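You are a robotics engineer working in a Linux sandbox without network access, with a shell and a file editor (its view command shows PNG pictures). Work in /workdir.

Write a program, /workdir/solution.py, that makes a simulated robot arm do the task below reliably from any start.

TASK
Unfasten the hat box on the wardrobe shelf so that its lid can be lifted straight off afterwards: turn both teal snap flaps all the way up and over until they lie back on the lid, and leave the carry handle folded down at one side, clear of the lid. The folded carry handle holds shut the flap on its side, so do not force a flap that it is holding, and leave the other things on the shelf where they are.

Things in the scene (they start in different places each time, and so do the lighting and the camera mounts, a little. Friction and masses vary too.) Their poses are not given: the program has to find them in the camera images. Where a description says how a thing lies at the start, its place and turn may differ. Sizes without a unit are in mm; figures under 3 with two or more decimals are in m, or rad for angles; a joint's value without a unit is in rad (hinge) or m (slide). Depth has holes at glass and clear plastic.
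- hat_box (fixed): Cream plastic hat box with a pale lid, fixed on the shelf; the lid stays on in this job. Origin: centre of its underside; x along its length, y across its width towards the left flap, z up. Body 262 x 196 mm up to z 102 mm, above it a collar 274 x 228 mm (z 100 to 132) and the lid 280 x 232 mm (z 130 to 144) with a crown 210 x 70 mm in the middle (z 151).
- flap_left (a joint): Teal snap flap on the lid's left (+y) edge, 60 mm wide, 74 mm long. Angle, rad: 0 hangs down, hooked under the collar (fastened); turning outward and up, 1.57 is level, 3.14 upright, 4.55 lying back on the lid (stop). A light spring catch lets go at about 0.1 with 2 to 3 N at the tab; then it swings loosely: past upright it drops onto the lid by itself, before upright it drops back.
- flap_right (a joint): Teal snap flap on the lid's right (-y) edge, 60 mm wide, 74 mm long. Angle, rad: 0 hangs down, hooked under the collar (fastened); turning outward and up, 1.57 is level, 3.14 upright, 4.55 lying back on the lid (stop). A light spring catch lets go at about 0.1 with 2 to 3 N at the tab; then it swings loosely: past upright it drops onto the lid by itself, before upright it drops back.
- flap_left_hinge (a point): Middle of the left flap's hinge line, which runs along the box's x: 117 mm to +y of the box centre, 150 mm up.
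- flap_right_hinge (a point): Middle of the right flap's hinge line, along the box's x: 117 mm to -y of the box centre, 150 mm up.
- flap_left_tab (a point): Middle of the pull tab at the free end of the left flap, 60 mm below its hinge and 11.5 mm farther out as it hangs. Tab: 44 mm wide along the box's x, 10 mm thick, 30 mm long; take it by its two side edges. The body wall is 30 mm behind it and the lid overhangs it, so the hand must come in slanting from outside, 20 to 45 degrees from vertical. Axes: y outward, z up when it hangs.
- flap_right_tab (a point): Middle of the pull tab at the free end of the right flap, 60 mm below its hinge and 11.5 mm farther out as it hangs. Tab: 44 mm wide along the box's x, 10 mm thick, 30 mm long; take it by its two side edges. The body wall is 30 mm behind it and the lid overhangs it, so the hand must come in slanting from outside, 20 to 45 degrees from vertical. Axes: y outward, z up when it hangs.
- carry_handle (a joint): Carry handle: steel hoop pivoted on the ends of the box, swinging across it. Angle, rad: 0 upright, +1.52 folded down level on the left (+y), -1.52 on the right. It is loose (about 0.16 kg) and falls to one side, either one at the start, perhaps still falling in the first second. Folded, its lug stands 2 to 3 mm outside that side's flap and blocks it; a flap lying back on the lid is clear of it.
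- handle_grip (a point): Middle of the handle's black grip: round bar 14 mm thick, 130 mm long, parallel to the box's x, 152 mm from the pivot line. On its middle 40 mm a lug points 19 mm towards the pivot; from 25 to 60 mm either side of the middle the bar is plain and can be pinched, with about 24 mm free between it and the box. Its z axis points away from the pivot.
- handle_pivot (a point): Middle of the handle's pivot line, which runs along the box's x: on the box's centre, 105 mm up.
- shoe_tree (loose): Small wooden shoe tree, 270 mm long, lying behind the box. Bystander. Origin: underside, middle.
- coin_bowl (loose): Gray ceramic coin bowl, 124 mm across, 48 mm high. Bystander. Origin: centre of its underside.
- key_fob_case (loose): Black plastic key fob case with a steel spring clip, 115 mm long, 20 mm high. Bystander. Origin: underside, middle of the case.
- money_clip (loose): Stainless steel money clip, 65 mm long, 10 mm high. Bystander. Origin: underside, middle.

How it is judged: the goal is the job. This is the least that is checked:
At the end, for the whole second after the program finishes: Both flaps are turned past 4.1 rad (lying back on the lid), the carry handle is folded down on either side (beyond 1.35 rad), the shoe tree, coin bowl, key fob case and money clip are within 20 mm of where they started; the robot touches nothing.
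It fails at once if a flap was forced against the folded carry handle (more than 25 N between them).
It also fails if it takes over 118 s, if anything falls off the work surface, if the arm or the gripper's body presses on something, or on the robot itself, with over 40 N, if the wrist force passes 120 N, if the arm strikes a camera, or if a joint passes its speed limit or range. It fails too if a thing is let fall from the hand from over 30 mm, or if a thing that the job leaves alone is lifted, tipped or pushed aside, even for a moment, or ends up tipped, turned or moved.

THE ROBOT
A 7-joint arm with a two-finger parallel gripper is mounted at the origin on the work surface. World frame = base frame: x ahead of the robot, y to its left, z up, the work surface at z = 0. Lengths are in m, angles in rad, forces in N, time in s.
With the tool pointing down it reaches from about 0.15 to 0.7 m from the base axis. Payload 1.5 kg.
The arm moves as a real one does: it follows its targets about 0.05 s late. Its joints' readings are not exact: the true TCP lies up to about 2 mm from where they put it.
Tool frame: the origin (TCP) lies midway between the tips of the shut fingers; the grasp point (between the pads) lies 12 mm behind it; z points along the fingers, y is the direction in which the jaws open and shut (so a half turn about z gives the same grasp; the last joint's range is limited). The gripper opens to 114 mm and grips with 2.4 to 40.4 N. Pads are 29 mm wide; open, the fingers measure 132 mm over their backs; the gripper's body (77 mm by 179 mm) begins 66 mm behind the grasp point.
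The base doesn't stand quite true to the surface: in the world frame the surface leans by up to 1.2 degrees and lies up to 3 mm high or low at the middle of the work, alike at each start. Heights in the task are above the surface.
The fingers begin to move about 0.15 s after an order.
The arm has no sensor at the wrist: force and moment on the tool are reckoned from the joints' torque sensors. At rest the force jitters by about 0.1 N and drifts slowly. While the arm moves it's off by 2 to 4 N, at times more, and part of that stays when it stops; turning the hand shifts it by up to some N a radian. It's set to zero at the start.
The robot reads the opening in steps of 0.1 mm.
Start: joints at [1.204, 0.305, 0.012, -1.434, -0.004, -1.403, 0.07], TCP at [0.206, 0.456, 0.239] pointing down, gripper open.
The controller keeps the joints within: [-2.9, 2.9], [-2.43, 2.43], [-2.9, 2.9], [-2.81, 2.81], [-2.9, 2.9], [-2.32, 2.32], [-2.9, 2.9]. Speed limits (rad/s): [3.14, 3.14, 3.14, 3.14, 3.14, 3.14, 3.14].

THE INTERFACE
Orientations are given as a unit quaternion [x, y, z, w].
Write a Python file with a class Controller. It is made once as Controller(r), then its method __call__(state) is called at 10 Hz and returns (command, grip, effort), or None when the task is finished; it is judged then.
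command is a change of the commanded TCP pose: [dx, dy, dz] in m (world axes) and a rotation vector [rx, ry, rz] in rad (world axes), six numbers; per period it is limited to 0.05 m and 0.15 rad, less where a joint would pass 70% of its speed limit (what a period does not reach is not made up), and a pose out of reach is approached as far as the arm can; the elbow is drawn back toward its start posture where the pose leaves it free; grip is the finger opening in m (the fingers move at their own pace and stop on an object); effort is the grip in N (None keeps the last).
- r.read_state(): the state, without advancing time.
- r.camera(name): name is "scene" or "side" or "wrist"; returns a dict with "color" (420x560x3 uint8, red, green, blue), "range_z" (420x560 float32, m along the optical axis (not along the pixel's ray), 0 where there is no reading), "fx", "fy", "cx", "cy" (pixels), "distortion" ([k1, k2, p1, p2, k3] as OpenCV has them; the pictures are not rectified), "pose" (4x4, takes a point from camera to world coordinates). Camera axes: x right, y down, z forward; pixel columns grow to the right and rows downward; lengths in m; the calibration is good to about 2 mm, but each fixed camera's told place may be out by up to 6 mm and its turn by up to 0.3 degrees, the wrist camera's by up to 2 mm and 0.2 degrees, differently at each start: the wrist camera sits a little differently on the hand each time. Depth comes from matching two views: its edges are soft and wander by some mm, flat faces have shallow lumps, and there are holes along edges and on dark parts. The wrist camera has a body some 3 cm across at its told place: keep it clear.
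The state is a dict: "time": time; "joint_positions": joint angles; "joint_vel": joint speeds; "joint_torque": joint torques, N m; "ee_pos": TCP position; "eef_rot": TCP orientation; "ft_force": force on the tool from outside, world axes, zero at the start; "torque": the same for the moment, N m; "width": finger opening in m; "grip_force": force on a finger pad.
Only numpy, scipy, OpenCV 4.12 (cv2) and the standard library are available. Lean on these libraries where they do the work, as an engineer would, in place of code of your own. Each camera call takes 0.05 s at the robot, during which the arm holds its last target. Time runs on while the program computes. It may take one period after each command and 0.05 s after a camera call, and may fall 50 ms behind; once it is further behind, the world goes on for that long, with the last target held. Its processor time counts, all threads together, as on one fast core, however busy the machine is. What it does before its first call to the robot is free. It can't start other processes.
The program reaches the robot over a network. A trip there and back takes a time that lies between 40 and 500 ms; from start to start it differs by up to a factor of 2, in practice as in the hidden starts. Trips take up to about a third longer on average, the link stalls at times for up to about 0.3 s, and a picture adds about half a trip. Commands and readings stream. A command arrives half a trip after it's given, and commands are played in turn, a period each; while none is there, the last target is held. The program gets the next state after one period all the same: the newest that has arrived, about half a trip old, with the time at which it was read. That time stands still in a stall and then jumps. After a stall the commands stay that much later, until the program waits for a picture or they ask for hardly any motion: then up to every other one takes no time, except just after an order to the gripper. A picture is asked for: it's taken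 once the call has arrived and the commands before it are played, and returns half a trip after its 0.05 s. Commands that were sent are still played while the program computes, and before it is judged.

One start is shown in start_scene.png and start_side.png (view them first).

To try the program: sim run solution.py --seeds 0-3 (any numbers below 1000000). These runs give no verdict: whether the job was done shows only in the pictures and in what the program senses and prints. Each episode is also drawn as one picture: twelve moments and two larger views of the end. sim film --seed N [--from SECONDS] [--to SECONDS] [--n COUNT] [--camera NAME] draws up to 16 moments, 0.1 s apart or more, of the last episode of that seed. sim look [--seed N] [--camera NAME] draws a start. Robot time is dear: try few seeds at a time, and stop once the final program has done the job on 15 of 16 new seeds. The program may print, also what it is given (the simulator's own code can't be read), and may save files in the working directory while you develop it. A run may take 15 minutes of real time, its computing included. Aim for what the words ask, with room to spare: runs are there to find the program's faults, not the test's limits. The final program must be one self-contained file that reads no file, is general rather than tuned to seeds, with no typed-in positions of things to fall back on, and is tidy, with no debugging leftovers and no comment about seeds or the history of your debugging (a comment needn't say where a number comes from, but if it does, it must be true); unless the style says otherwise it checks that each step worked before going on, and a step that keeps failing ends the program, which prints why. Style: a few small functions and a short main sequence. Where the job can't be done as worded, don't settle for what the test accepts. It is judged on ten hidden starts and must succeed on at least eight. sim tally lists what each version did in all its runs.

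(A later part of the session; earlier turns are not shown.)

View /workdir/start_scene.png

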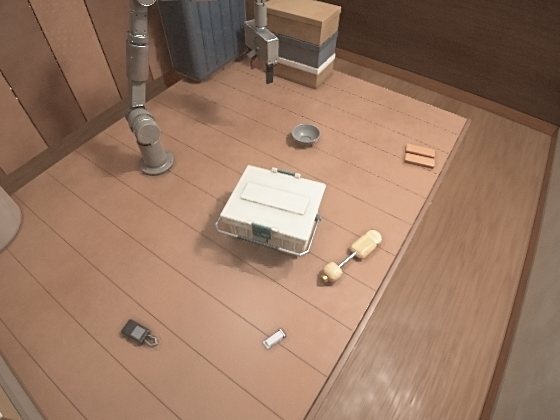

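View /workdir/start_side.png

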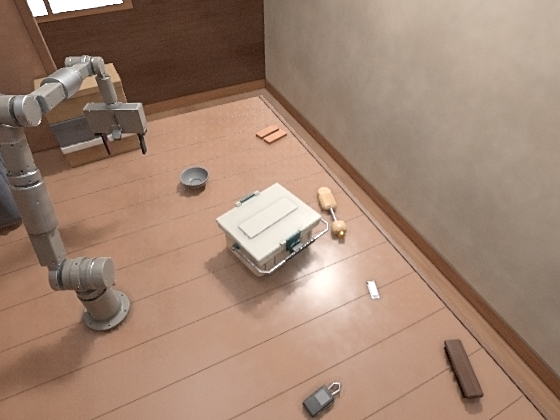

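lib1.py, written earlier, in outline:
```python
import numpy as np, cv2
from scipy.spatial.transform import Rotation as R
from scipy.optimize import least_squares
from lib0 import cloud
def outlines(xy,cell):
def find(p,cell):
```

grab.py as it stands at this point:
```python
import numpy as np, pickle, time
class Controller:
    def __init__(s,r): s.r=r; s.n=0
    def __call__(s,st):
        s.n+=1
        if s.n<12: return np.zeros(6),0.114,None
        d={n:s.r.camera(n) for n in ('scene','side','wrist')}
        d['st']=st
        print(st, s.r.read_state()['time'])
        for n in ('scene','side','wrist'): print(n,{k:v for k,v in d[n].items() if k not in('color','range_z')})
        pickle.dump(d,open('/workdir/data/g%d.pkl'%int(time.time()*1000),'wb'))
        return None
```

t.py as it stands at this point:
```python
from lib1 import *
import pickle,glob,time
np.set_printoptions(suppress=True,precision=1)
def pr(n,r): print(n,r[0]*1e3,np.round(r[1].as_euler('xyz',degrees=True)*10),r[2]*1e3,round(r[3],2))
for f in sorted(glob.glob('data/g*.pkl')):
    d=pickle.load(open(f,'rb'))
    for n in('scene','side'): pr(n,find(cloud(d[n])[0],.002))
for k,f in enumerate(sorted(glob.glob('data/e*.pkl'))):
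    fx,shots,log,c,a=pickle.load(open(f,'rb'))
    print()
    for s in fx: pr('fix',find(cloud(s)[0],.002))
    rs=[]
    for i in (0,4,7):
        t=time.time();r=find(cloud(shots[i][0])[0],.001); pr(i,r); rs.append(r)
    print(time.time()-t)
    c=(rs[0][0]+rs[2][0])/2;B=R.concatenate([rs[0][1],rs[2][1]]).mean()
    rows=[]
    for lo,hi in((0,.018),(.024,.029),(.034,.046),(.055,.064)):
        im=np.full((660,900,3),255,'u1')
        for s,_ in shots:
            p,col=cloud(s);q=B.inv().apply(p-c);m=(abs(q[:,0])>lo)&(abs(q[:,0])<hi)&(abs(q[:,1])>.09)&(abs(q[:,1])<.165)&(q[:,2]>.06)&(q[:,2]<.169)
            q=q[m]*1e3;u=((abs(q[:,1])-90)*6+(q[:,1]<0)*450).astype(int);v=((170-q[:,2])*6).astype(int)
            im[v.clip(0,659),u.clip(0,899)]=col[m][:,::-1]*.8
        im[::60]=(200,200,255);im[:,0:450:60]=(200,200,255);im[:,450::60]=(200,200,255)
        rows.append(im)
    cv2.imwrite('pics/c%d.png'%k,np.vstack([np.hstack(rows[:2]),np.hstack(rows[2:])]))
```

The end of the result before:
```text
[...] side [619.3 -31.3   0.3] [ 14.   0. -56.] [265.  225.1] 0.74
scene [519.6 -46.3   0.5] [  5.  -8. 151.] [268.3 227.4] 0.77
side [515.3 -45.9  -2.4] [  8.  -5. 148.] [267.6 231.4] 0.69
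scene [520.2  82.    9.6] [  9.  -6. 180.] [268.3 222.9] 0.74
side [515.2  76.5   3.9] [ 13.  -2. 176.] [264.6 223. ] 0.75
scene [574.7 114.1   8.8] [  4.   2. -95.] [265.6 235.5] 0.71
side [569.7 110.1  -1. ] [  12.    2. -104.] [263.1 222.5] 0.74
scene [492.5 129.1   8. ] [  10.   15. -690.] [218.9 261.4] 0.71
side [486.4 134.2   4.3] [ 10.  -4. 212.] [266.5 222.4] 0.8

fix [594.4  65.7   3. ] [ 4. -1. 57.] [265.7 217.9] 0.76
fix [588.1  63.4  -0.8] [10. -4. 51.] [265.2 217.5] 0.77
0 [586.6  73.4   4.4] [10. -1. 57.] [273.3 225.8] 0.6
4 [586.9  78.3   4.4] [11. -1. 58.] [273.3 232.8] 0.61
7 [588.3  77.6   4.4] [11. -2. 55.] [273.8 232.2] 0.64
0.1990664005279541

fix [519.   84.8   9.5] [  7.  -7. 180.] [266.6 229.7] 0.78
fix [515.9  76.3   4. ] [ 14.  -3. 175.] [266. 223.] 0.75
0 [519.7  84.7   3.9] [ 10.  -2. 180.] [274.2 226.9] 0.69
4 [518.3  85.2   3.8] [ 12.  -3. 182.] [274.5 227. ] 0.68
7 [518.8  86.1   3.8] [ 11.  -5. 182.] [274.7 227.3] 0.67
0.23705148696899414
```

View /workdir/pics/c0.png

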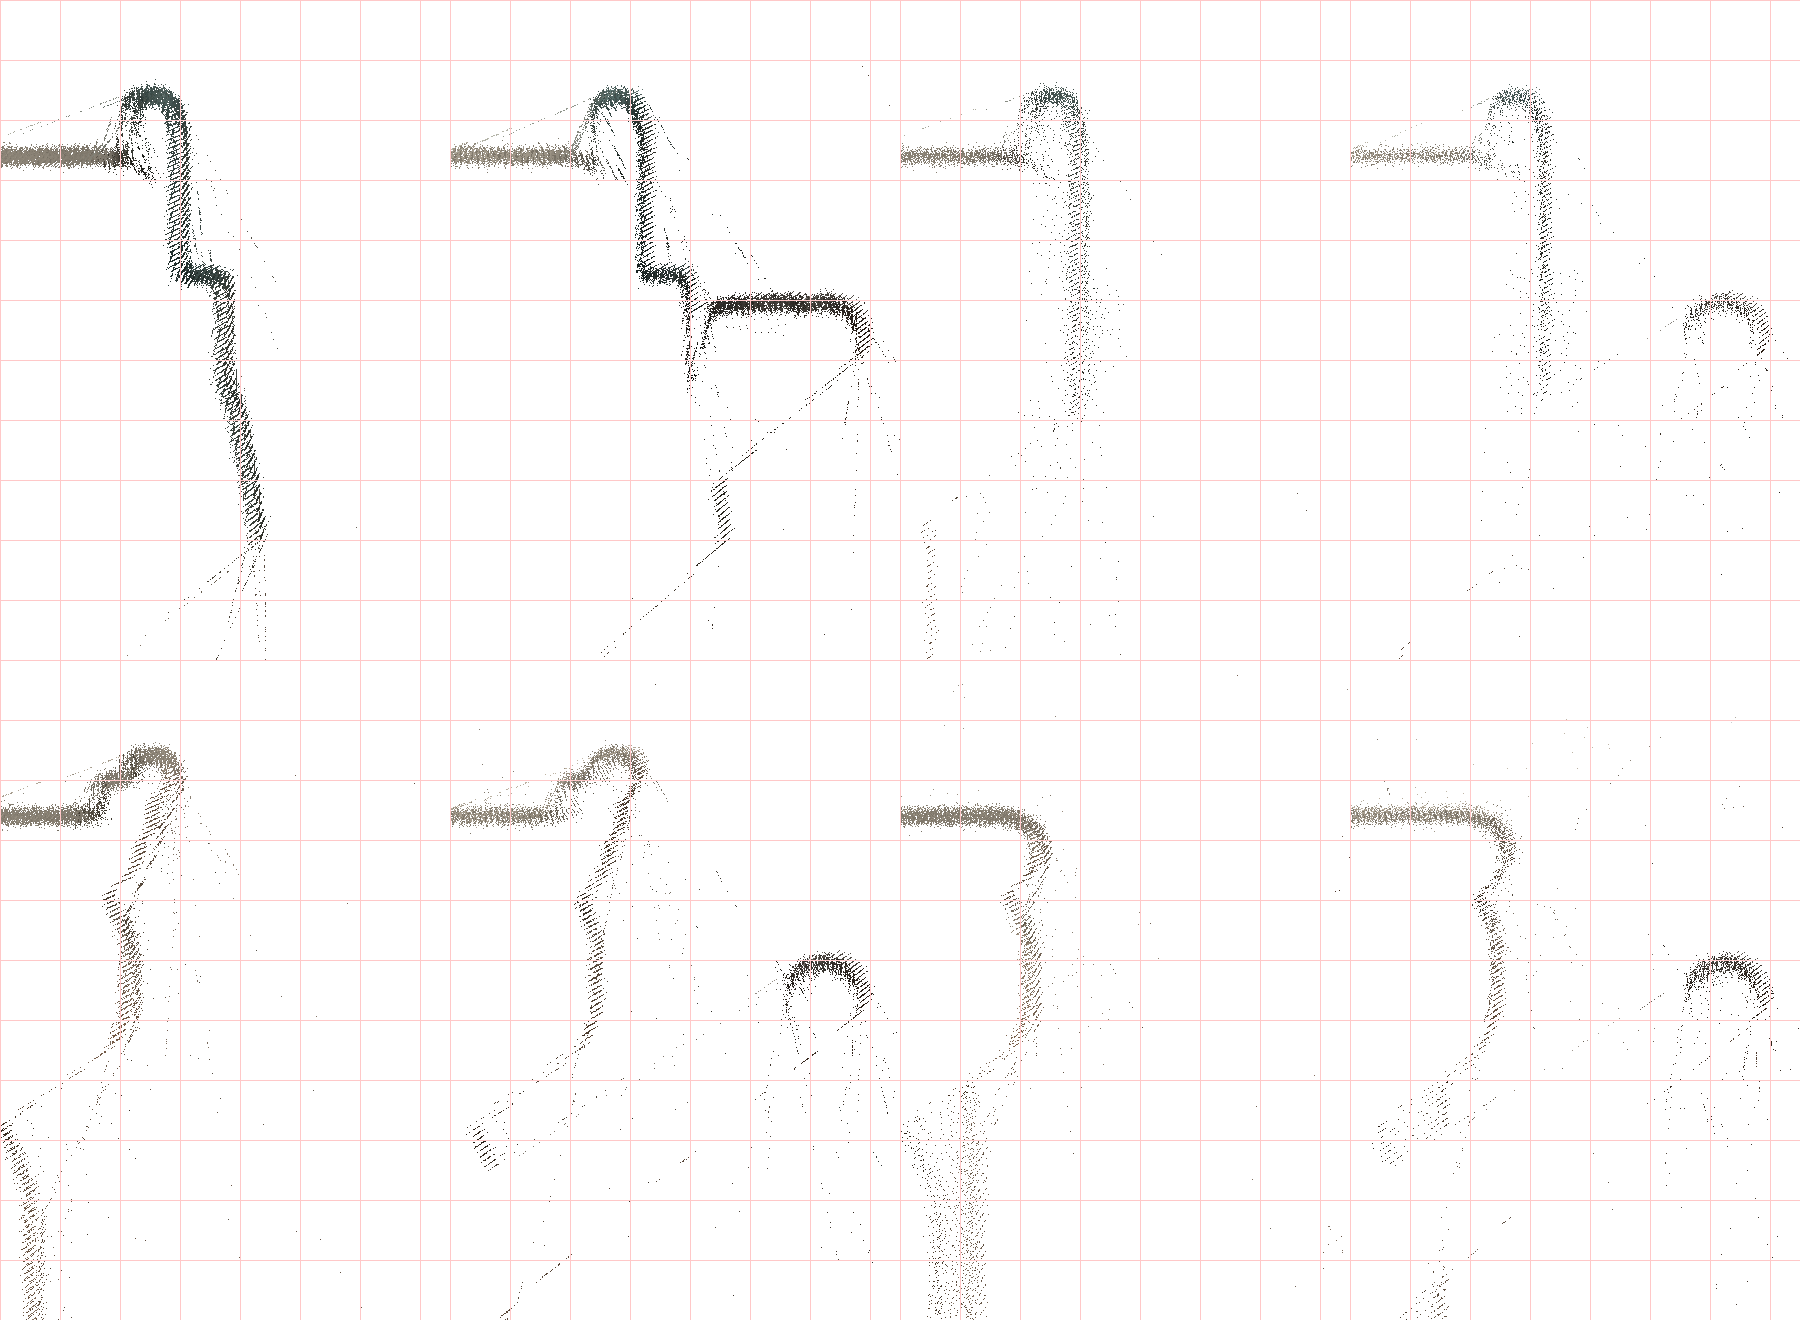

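```bash
cd /workdir; cat > t2.py <<'E'
from lib1 import *
import pickle,glob
f=sorted(glob.glob('data/e*.pkl'))[1]
fx,shots,log,c,a=pickle.load(open(f,'rb'))
rs=[find(cloud(shots[i][0])[0],.001) for i in(0,7)]
c=(rs[0][0]+rs[1][0])/2;B=R.concatenate([rs[0][1],rs[1][1]]).mean()
def rect(s,y):
    X,Z=np.meshgrid(np.arange(-55,55,1/6),np.arange(160,60,-1/6))
    P=B.apply(np.c_[X.ravel(),np.full(X.size,y),Z.ravel()]/1e3)+c
    q=(P-s['pose'][:3,3])@s['pose'][:3,:3]
    im=cv2.remap(s['color'],(q[:,0]/q[:,2]*s['fx']+s['cx']).reshape(X.shape).astype('f4'),(q[:,1]/q[:,2]*s['fy']+s['cy']).reshape(X.shape).astype('f4'),cv2.INTER_CUBIC)
    im=(im*1.5).clip(0,255).astype('u1');im[::60,::3]=(255,0,0);im[::3,30::60]=(255,0,0);return im[...,::-1]
s,st=shots[8]
top=np.hstack([rect(s,-121),rect(s,-133)])
im=np.full((600,1320,3),255,'u1')
for s,st in shots:
    p,col=cloud(s);q=R.from_quat(st['eef_rot']).inv().apply(p-st['ee_pos'])*1e3
    m=(q[:,2]<10)&(q[:,2]>-85)&(abs(q[:,0])<40)&(abs(q[:,1])<79);q=q[m]
    v=((q[:,2]+90)*6).astype(int)
    im[v,((q[:,0]+40)*6).astype(int)]=col[m][:,::-1]
    im[v,((abs(q[:,1])+10+40*(q[:,1]>0))*6+360).astype(int).clip(0,1319)]=col[m][:,::-1]
im[::60]=(200,200,255);im[:,::60]=(200,200,255)
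cv2.imwrite('pics/a.png',np.vstack([top,im]))
E
python3 t2.py
```

View /workdir/pics/a.png

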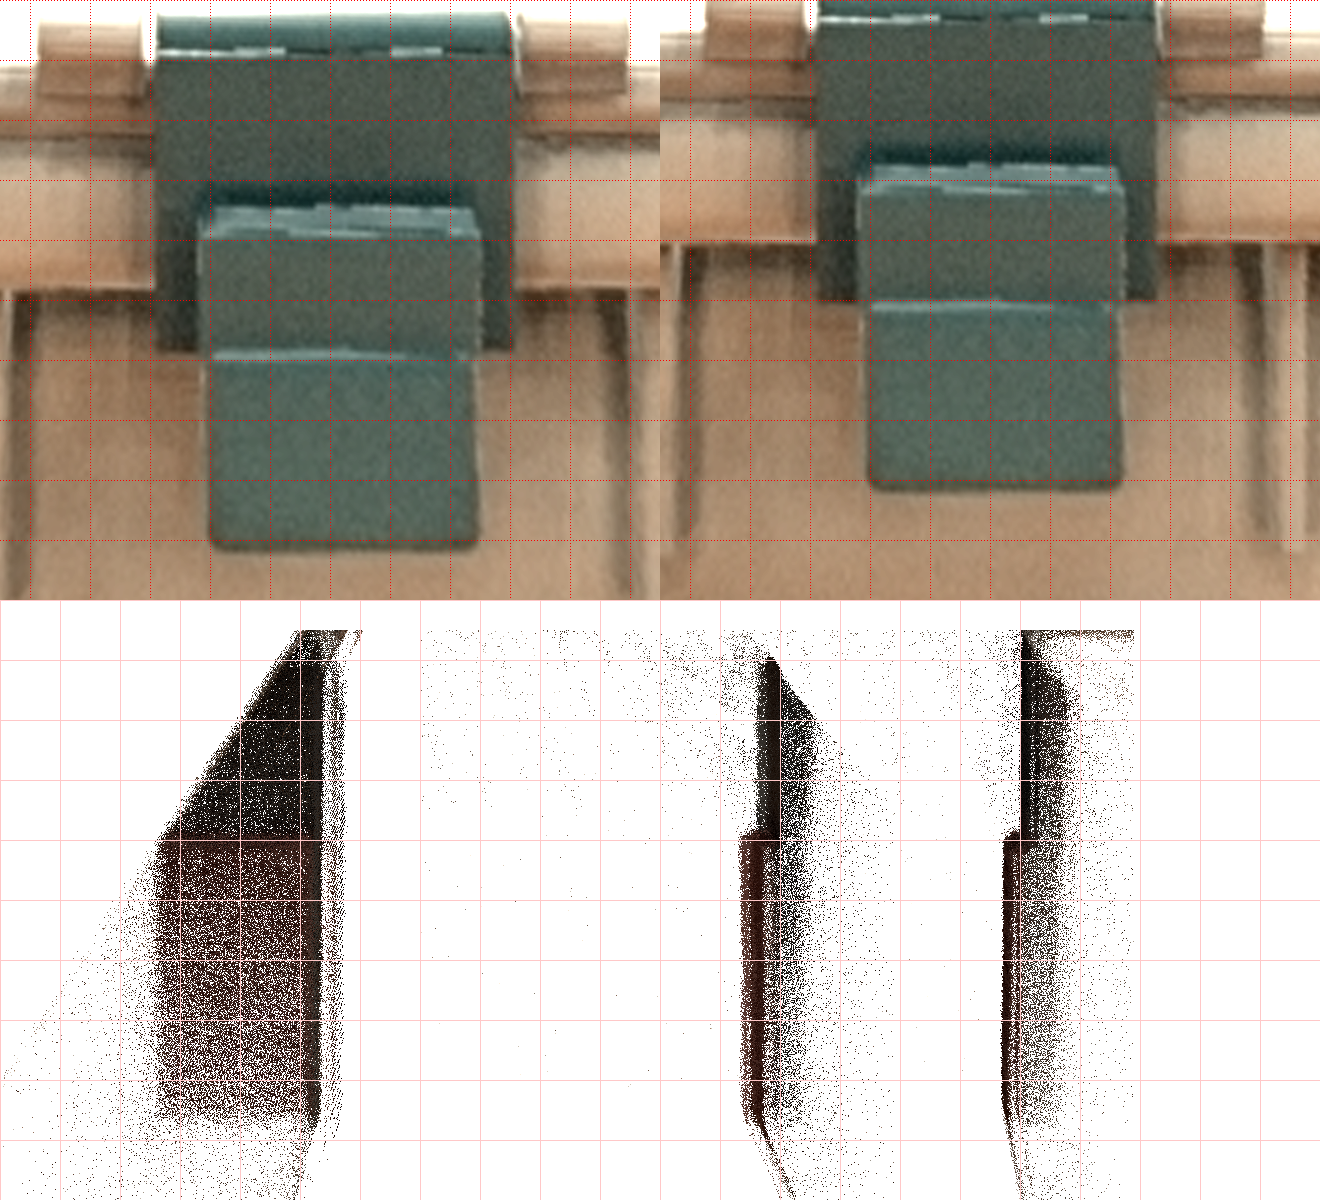

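```bash
cd /workdir; cat > kin.py <<'E'
import pickle,glob,numpy as np
from scipy.spatial.transform import Rotation as R
from scipy.optimize import least_squares
import itertools
def fk(q,L,sg,off):
    q=np.atleast_2d(q);Q=R.identity(len(q));p=np.zeros((len(q),3))
    for i in range(7):
        Q=Q*R.from_euler('zy'[i%2],q[:,i]*sg[i]); p=p+Q.apply(L[i])
    return p,Q*R.from_euler('z',off)
if __name__=='__main__':
    S=[st for f in glob.glob('data/e*.pkl') for st,_ in pickle.load(open(f,'rb'))[2]][::6]
    q=np.array([s['joint_positions'] for s in S]);P=np.array([s['ee_pos'] for s in S]);Q=R.from_quat([s['eef_rot'] for s in S])
    best=min(((fk(q,np.zeros((7,3)),sg,o)[1]*Q.inv()).magnitude().mean(),sg,o) for sg in itertools.product((1,-1),repeat=7) for o in np.arange(4)*np.pi/2)
    print(best);_,sg,o=best
    r=least_squares(lambda L:np.r_[(fk(q,L.reshape(7,3),sg,o)[0]-P).ravel(),1e-3*L],np.zeros(21))
    print(r.x.reshape(7,3).round(4),abs(r.fun).max());pickle.dump((r.x.reshape(7,3),sg,o),open('data/kin.pk','wb'))
E
python3 kin.py; for s in 10 11 12 13 14 15 16 17 18 19; do :; done; rm data/g*; sed -i '/print/d' grab.py; sim run grab.py --seeds 10-21 >/dev/null; sed -n '1,7p' t.py > t3.py; python3 t3.py
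```

```text
(np.float64(2.3358548131264733e-16), (1, 1, 1, -1, 1, -1, 1), np.float64(3.141592653589793))
[[ 0.      0.0288  0.202 ]
 [-0.      0.0288  0.2192]
 [ 0.     -0.0281  0.2192]
 [-0.     -0.0281  0.1859]
 [ 0.     -0.0173  0.1859]
 [-0.     -0.0173  0.1597]
 [-0.     -0.      0.1597]] 0.00021919484617160533
scene [521.6 -65.2  -0.1] [ 12.  -2. -92.] [265.8 228.5] 0.73
side [521.6 -68.1   3.4] [ 15.  -1. -98.] [265.7 221.2] 0.76
scene [556.5 146.5  -5.2] [  2. -12. -64.] [262.7 223.8] 0.72
side [538.7 146.4   5.5] [  9.   1. -80.] [262.9 218. ] 0.69
scene [540.2 -93.5   2.5] [   9.   -1. -131.] [266.3 218.5] 0.74
side [530.4 -90.6  -0.7] [  14.    2. -123.] [267.4 220.2] 0.78
scene [449.5  77.1   0.3] [  4. -11. 178.] [268.1 229.3] 0.7
side [439.1  78.1   1. ] [  8.  -4. 170.] [265.3 233.8] 0.7
scene [ 484.7 -132.2    1.6] [  8.  -7. 189.] [265.4 219.1] 0.78
side [ 477.9 -130.2   -5. ] [  7.  -5. 186.] [268.9 237.6] 0.71
scene [519.   54.6  -2.1] [  7.  -7. -22.] [268. 219.] 0.76
side [513.2  46.8   2.5] [  7.  -3. -20.] [266.1 225.8] 0.77
scene [645.2 -73.5  -0.6] [  10.    2. -194.] [270.8 223.8] 0.8
side [638.1 -78.3   0.2] [   8.   -1. -200.] [264.5 221. ] 0.8
scene [623.2   9.7   1.3] [  13.    2. -149.] [263.9 222.1] 0.74
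side [616.    6.3  -0.2] [   8.    0. -149.] [263.8 225.9] 0.84
scene [547.9 -21.3   0.3] [  6.  -6. -87.] [264.6 219.3] 0.81
side [542.7 -24.1  -1.2] [  7.  -5. -93.] [264.8 219.9] 0.78
scene [446.6   7.3  -4.6] [  13.   -5. -157.] [264.6 231.7] 0.73
side [436.6   3.    3. ] [  13.   -2. -147.] [268.7 222.9] 0.75
scene [558.1  71.3   9.1] [  6.  -6. -28.] [266.2 218.1] 0.79
side [548.   72.   -1.9] [ 10.  -2. -38.] [265.4 229.4] 0.73
scene [516.4 165.9   4.9] [  7.  -1. -88.] [262.7 221.3] 0.71
side [518.9 162.1   5.9] [   9.   -4. -101.] [261.9 217.8] 0.74
```

```bash
cd /workdir; cat > reach.py <<'E'
import numpy as np
r=np.random.default_rng(0);n=100000
x=r.uniform(.43,.65,n);y=r.uniform(-.16,.17,n);a=r.uniform(-.38,.38,n)
for t in (20,25,28,30,35):
    l=.132+.31*np.sin(np.radians(t));dz=.085+.31*np.cos(np.radians(t))-.202
    d=np.max([np.sqrt((x-s*l*np.sin(a))**2+(y+s*l*np.cos(a))**2+dz**2) for s in(1,-1)],0)
    print(t,(d>.80).mean(),(d>.81).mean())
E
python3 reach.py
cat > solution.py <<'E'
"""Unfasten the hat box: open the free flap, carry the handle over to that side, open the other flap.

Poses are (position, Rotation) pairs. A side is +1 (the box's +y, left) or -1 (right).
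The motion functions are generators that yield one command per control period.
"""
from collections import Counter

import cv2
import numpy as np
from scipy.optimize import least_squares
from scipy.spatial.transform import Rotation as R

SIDES = {1: "left", -1: "right"}
TRIES = 3

# The box, in its own frame; pairs are (outward, up).
LID_SIZE = np.array([0.280, 0.232])
LID_TOP = 0.144
HINGE = np.array([0.117, 0.150])
TAB_WIDTH = 0.044
PIVOT_HEIGHT = 0.105
HANDLE_RADIUS = 0.152
HANDLE_FOLDED = 1.52
BAR_WIDTH = 0.014

# The tab is pinched near its end, so that the pads' corners pass the wider plate as it turns in them.
TAB_PINCH = np.array([0.015, -0.069])  # from the hinge, as the flap hangs
TAB_DEPTH = 0.009  # finger tips beyond the pinch
TAB_SLANT = np.radians(27)
TAB_LEAN = np.radians(-20)  # the hand turns with the flap until it leans this far over the lid
FLAP_RELEASE = 4.2

# The bar is pinched at its near end, so that the inner finger passes beside the hinge knuckles.
BAR_PINCH_X = -0.066
BAR_DEPTH = 0.014
HANDLE_RELEASE = 1.49

OPEN = 0.114
EFFORT = 8.0  # light, because tab and bar have to turn between the pads
FORCE_LIMIT = 25.0


class Failure(Exception):
    """A step did not work."""


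# ---------------------------------------------------------------- seeing

def cloud(shot):
    """World points of a depth picture."""
    v, u = np.nonzero(shot["range_z"] > 0)
    matrix = np.array([[shot["fx"], 0, shot["cx"]], [0, shot["fy"], shot["cy"]], [0, 0, 1]])
    rays = cv2.undistortPoints(np.c_[u, v].astype(np.float32)[:, None], matrix, shot["distortion"])[:, 0]
    points = np.c_[rays, np.ones(len(rays))] * shot["range_z"][v, u, None]
    return points @ shot["pose"][:3, :3].T + shot["pose"][:3, 3]


def in_frame(frame, points):
    return frame[1].inv().apply(points - frame[0])


def lid_outline(points, cell):
    """Outline, seen from above, of the patch of points nearest to the lid in area."""
    if len(points) < 500:
        raise Failure("nothing is seen at the lid's height")
    corner = points[:, :2].min(0) - 20 * cell
    cells = np.rint((points[:, :2] - corner) / cell).astype(int)
    grid = np.zeros(cells.max(0)[::-1] + 20, np.uint8)
    grid[cells[:, 1], cells[:, 0]] = 1
    grid = cv2.morphologyEx(grid, cv2.MORPH_CLOSE, np.ones((5, 5)))
    grid = cv2.morphologyEx(grid, cv2.MORPH_OPEN, np.ones((9, 9)))
    contours, _ = cv2.findContours(grid, cv2.RETR_EXTERNAL, cv2.CHAIN_APPROX_NONE)
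    if not contours:
        raise Failure("no flat patch is seen at the lid's height")
    best = min(contours, key=lambda c: abs(cv2.contourArea(c) * cell ** 2 - LID_SIZE.prod()))
    return (best[:, 0] * cell + corner).astype(np.float32)


def lid_plane(points):
    """A frame lying in the lid's top face, near its middle."""
    middle = np.r_[cv2.minAreaRect(lid_outline(points, 0.004))[0], LID_TOP]
    top = points[np.linalg.norm(points - middle, axis=1) < 0.11][::5] - middle
    plane = np.array([0, 0, np.percentile(top[:, 2], 30)])
    for tolerance in (0.005, 0.003, 0.002):  # leaves out the crown
        rows = np.c_[top[:, :2], np.ones(len(top))]
        flat = top[:, 2] - rows @ plane < tolerance
        plane = np.linalg.lstsq(rows[flat], top[flat, 2], rcond=None)[0]
    return middle + [0, 0, plane[2]], R.from_rotvec([plane[1], -plane[0], 0])


def find_box(shot, cell):
    """The box's pose, with its x axis away from the robot, from the lid's plane and edges."""
    points = cloud(shot)
    points = points[(abs(points[:, 2] - LID_TOP) < 0.02) & (np.hypot(*points[:, :2].T) < 0.95)]
    plane = lid_plane(points)
    points = in_frame(plane, points)
    edge = lid_outline(points[points[:, 2] > -0.006], cell)
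    centre, size, degrees = cv2.minAreaRect(edge)
    yaw = np.radians((degrees + (90 if size[0] > size[1] else 0)) % 180 - 90)

    def unturned(fit, xy):
        return (xy - fit[:2]) @ R.from_euler("z", fit[2]).as_matrix()[:2, :2]

    start = np.r_[centre, yaw, LID_SIZE]
    edge = edge[abs(unturned(start, edge)[:, 0]) > 0.06]  # leaves out the hinges
    fit = least_squares(lambda f: (abs(unturned(f, edge)) - f[3:] / 2).max(1), start,
                        loss="cauchy", f_scale=cell).x
    if abs(fit[3:] - LID_SIZE).max() > 0.012 * cell / 0.001:
        raise Failure(f"the patch taken for the lid measures {fit[3:].round(3)} m")
    return plane[0] + plane[1].apply([*fit[:2], -LID_TOP]), plane[1] * R.from_euler("z", fit[2])


def read_box(shot, box):
    """The side on which the handle lies folded, and the sides whose flap is not lying on the lid."""
    x, y, z = in_frame(box, cloud(shot)).T
    folded, shut = [], []
    for side in SIDES:
        bar = np.hypot(side * y - HANDLE_RADIUS * np.sin(HANDLE_FOLDED),
                       z - PIVOT_HEIGHT - HANDLE_RADIUS * np.cos(HANDLE_FOLDED)) < BAR_WIDTH
        if np.count_nonzero(bar & (abs(x) < 0.12)) > 150:
            folded.append(side)
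        heights = z[(abs(x) < 0.02) & (abs(side * y - 0.08) < 0.01) & (z > 0.1)] - LID_TOP
        if len(heights) < 50:
            raise Failure(f"the lid is not seen by the {SIDES[side]} flap")
        if not 0.007 < np.median(heights) < 0.025:
            shut.append(side)
    if len(folded) != 1:
        raise Failure("the handle is not seen folded on one side")
    return folded[0], shut


# ---------------------------------------------------------------- hand poses

def hand(box, point, turn, depth=0.0):
    """TCP pose with the fingers reaching `depth` past `point`; `turn` is from pointing down, in the box frame."""
    rotation = box[1] * turn * R.from_euler("x", np.pi)
    return box[0] + box[1].apply(point) + rotation.apply([0, 0, depth]), rotation


def view_pose(box):
    """The wrist camera looks straight down on the whole lid and the handle."""
    return hand(box, [-0.075, 0.02, 0.31], R.from_euler("y", -0.235))


def flap_hand(box, side, place, slant):
    """Jaws along the hinge, pinching at `place` (outward, up), the hand slanting outward by `slant`."""
    turn = R.from_euler("zx", [side * np.pi / 2, -side * slant])
    return hand(box, [0, side * place[0], place[1]], turn, TAB_DEPTH)


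def flap_pose(box, side, angle):
    place = HINGE + R.from_euler("z", angle).as_matrix()[:2, :2] @ TAB_PINCH
    slant = TAB_LEAN + (TAB_SLANT - TAB_LEAN) * np.exp(-angle / (TAB_SLANT - TAB_LEAN))
    return flap_hand(box, side, place, slant)


def handle_pose(box, angle):
    point = [BAR_PINCH_X, HANDLE_RADIUS * np.sin(angle), PIVOT_HEIGHT + HANDLE_RADIUS * np.cos(angle)]
    return hand(box, point, R.identity(), BAR_DEPTH)


def raised(pose, height):
    return pose[0] + [0, 0, height], pose[1]


def difference(start, end):
    return np.r_[end[0] - start[0], (end[1] * start[1].inv()).as_rotvec()]


def eased(steps):
    """Fractions of a motion that starts and ends gently, one per period."""
    return (1 - np.cos(np.linspace(0, np.pi, steps + 1)[1:])) / 2


# ---------------------------------------------------------------- moving

class Arm:
    """Streams poses to the robot and watches its delayed readings."""

    def __init__(self, robot):
        self.camera = robot.camera
        self.state = robot.read_state()
        self.pose = self.measured()
        self.grip = OPEN

    def measured(self):
        return np.array(self.state["ee_pos"]), R.from_quat(self.state["eef_rot"])

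    def step(self, pose):
        change, self.pose = difference(self.pose, pose), pose
        yield change, self.grip, EFFORT

    def settle(self, least=0.5):
        """Hold until fresh readings show arm and fingers at rest, then go on from the measured pose."""
        start = self.state["time"]
        while self.state["time"] < start + 3:
            before = self.state
            yield from self.step(self.pose)
            now = self.state
            if (now["time"] > max(start + least, before["time"]) and abs(now["joint_vel"]).max() < 0.02
                    and abs(now["width"] - before["width"]) < 0.0003):
                break
        self.pose = self.measured()

    def set_grip(self, width):
        self.grip = width
        yield from self.settle(0.9)

    def follow(self, path, check=lambda: None):
        """Stream a path, giving up when the arm meets resistance or `check` raises."""
        rest = np.array(self.state["ft_force"])
        for pose in path:
            yield from self.step(pose)
            force = np.linalg.norm(self.state["ft_force"] - rest)
            if force > FORCE_LIMIT:
                raise Failure(f"the hand met a force of {force:.0f} N")
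            check()

    def move(self, goal, speed=0.2):
        """Move in a straight line, at a mean `speed`."""
        start, change = self.pose, difference(self.pose, goal)
        seconds = max(np.linalg.norm(change[:3]) / speed, np.linalg.norm(change[3:]) / 0.8)
        yield from self.follow((start[0] + k * change[:3], R.from_rotvec(k * change[3:]) * start[1])
                               for k in eased(int(10 * seconds) + 2))

    def reach(self, goal, speed=0.2, tolerance=0.001):
        """Move, and correct until the readings agree with the goal."""
        for _ in range(TRIES):
            yield from self.move(goal, speed)
            yield from self.settle()
            miss = np.linalg.norm(goal[0] - self.pose[0])
            if miss < tolerance:
                return
        if miss > 3 * tolerance:
            raise Failure(f"the hand stays {1000 * miss:.0f} mm short of its goal")


# ---------------------------------------------------------------- the job

def swing(arm, above, arc, opening, thickness):
    """Come down from `above`, pinch a hinged part, take it along `arc`, let go and rise."""
    def holding():
        return 0.6 * thickness < arm.state["width"] < 1.5 * thickness

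    def check_hold():
        if not holding():
            raise Failure(f"the fingers hold nothing that fits (opening {1000 * arm.state['width']:.0f} mm)")

    arm.grip = opening
    yield from arm.reach(above, tolerance=0.003)
    way_out = above
    try:
        yield from arm.reach(arc[0], speed=0.07)
        yield from arm.set_grip(0.0)
        check_hold()
        try:
            yield from arm.follow(arc, check_hold)
        except Failure:
            if holding():  # put it back rather than drop it
                done = next(i for i, pose in enumerate(arc) if pose is arm.pose)
                for pose in arc[done::-1]:
                    yield from arm.step(pose)
            else:
                way_out = raised(arm.pose, 0.08)
            raise
        way_out = raised(arc[-1], 0.07)
    finally:
        yield from arm.settle()
        yield from arm.set_grip(opening)
        yield from arm.move(way_out, speed=0.1)


def open_flap(arm, box, side):
    arc = [flap_pose(box, side, FLAP_RELEASE * k) for k in np.r_[0, eased(60)]]
    above = flap_hand(box, side, HINGE + [0.036, 0.04], 0.0)
    yield from swing(arm, above, arc, 0.08, TAB_WIDTH)


def carry_handle_over(arm, box, side):
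    angles = side * (HANDLE_FOLDED - (HANDLE_FOLDED + HANDLE_RELEASE) * np.r_[0, eased(70)])
    arc = [handle_pose(box, angle) for angle in angles]
    yield from swing(arm, raised(arc[0], 0.08), arc, 0.034, BAR_WIDTH)


def look(arm, read, *cameras):
    """What `read` makes of the first picture that it can use."""
    for name in cameras * TRIES:
        try:
            return read(arm.camera(name))
        except Failure as failure:
            reason = f"{name} camera: {failure}"
            yield from arm.settle()
    raise Failure(reason)


def go_to_view(arm, box):
    arm.grip = OPEN
    yield from arm.reach(view_pose(box), tolerance=0.01)


def unfasten(arm):
    box = yield from look(arm, lambda shot: find_box(shot, 0.002), "scene", "side")
    yield from arm.move(raised(arm.pose, 0.05))
    yield from go_to_view(arm, box)
    box = yield from look(arm, lambda shot: find_box(shot, 0.001), "wrist")
    tries = Counter()
    while True:
        handle, shut = yield from look(arm, lambda shot: read_box(shot, box), "wrist")
        if not shut:
            print(f"Done: both flaps lie on the lid, the handle is folded on the {SIDES[handle]}.")
            return
        action, side = (open_flap, -handle) if -handle in shut else (carry_handle_over, handle)
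        name = f"{action.__name__} ({SIDES[side]})"
        tries[name] += 1
        if tries[name] > TRIES:
            raise Failure(f"{name} did not work in {TRIES} tries")
        try:
            yield from action(arm, box, side)
        except Failure as failure:
            print(f"{name}: {failure}")
        yield from go_to_view(arm, box)


class Controller:
    def __init__(self, r):
        self.arm = Arm(r)
        self.commands = unfasten(self.arm)

    def __call__(self, state):
        self.arm.state = state
        try:
            return next(self.commands, None)
        except Failure as failure:
            print(f"Stopped: {failure}")
            return None
E
cat > t4.py <<'E'
from solution import *
import pickle,glob,time
np.set_printoptions(suppress=True,precision=1)
def pr(n,s,c):
    try: r=find_box(s,c); print(n,r[0]*1e3,np.round(r[1].as_euler('xyz',degrees=True)*10)); return r
    except Failure as e: print(n,e)
for f in sorted(glob.glob('data/g*.pkl')):
    d=pickle.load(open(f,'rb'))
    for n in('scene','side'): pr(n,d[n],.002)
for f in sorted(glob.glob('data/e*.pkl')):
    fx,shots,log,c,a=pickle.load(open(f,'rb'))
    for i in (0,4,7):
        b=pr(i,shots[i][0],.001)
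        if i==4: print(read_box(shots[i][0],b))
E
python3 t4.py
```

```text
20 0.01282 0.00644
25 0.02664 0.01681
28 0.03841 0.02487
30 0.0469 0.03207
35 0.07117 0.05196
scene [520.9 -69.6  -0.5] [  9.  -4. -87.]
side [522.1 -66.7   3.2] [ 16.   3. -95.]
scene [555.9 146.5  -5.8] [  4. -10. -68.]
side [540.1 149.8   4.8] [ 11.  -8. -68.]
scene [540.8 -92.6   2.3] [  10.   -6. -131.]
side [531.1 -89.2  -1. ] [  17.    1. -129.]
scene [451.   71.5  -0.2] [  4. -11. 176.]
side [441.5  72.7   0.5] [  8.  -5. 171.]
scene [ 484.  -131.4    1.6] [  9.  -7. 189.]
side [ 481.1 -136.8   -6.3] [  6.  -5. 186.]
scene [519.   54.8  -2.4] [  5.  -9. -22.]
side [513.6  47.5   2.4] [  6.  -6. -21.]
scene [643.8 -73.9  -1.1] [   6.    2. -196.]
side [638.  -78.7  -0.2] [   6.    1. -199.]
scene [623.    9.7   0.7] [  13.    1. -143.]
side [616.    6.6  -0.7] [   9.    1. -147.]
scene [548.3 -20.1   0. ] [  6.  -8. -87.]
side [542.5 -24.3  -1.5] [  5.  -5. -91.]
scene [443.9   2.   -5.4] [   9.   -7. -150.]
side [435.6   3.3   2.8] [  11.    2. -150.]
scene [557.9  72.4   8.8] [  5.  -7. -28.]
side [547.7  72.   -2.6] [  8.  -2. -30.]
scene [515.9 165.7   4.1] [  7.  -4. -88.]
side [518.5 162.4   5.3] [  8.  -2. -94.]
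0 [586.5  73.7   4.4] [10. -0. 57.]
4 [586.9  75.3   4.4] [11. -0. 55.]
(-1, [1, -1])
7 [588.4  74.2   4.3] [11. -1. 56.]
0 [519.4  84.6   3.9] [ 10.  -2. 181.]
4 [518.2  85.4   3.9] [ 11.  -3. 181.]
(1, [1, -1])
7 [519.   85.8   3.8] [ 10.  -5. 182.]
```

```bash
cd /workdir; cat > devtail.py <<'E'

import pickle,time
_C=Controller
class _R:
    def __init__(s,r): s.r=r;s.shots=[]
    def read_state(s): return s.r.read_state()
    def camera(s,n):
        d=s.r.camera(n); s.shots.append((n,d)); return d
class Controller(_C):
    def __init__(s,r): s.rr=_R(r); _C.__init__(s,s.rr); s.log=[]
    def __call__(s,st):
        c=_C.__call__(s,st); s.log.append((st,s.arm.pose,s.arm.grip))
        if c is None:
            n=int(time.time()*1000); print('log',n)
            pickle.dump((s.log,s.rr.shots),open('/workdir/data/r%d.pkl'%n,'wb'))
        return c
E
cat > an.py <<'E'
from solution import *
import pickle,glob,sys
np.set_printoptions(suppress=True,precision=1,linewidth=200)
log,shots=pickle.load(open('data/r%s.pkl'%sys.argv[1],'rb'))
w=[s for n,s in shots if n=='wrist'];box=find_box(w[0],.001)
for st,pose,g in log[::int(sys.argv[2])]:
    print('%5.1f'%st['time'],in_frame(box,st['ee_pos'])*1e3,'g',g,'w %.1f gf %.1f'%(st['width']*1e3,st['grip_force']),'F',box[1].inv().apply(st['ft_force']),st['joint_positions'])
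cv2.imwrite('pics/a.png',np.hstack([s['color'][...,::-1] for s in w[1:]]))
E
cat solution.py devtail.py > dev.py; sim run dev.py --seeds 0-1
```

```text
seed 0: ran (70.74 s)
  peaks (forces smoothed over 0.04 s; joint_speed as a share of its limit): {'wrist_N': 18.54, 'joint_speed': 0.44}
  printed:
    Done: both flaps lie on the lid, the handle is folded on the right.
    log 1799215996595
seed 1: ran (66.32 s)
  peaks (forces smoothed over 0.04 s; joint_speed as a share of its limit): {'wrist_N': 19.44, 'joint_speed': 0.45}
  printed:
    open_flap (right): the fingers hold nothing that fits (opening 20 mm)
    Done: both flaps lie on the lid, the handle is folded on the left.
    log 1799215987657
seed 0 drawn, picture: /workdir/pics/film_22_0.png
seed 1 drawn, picture: /workdir/pics/film_22_1.png
2 run
```

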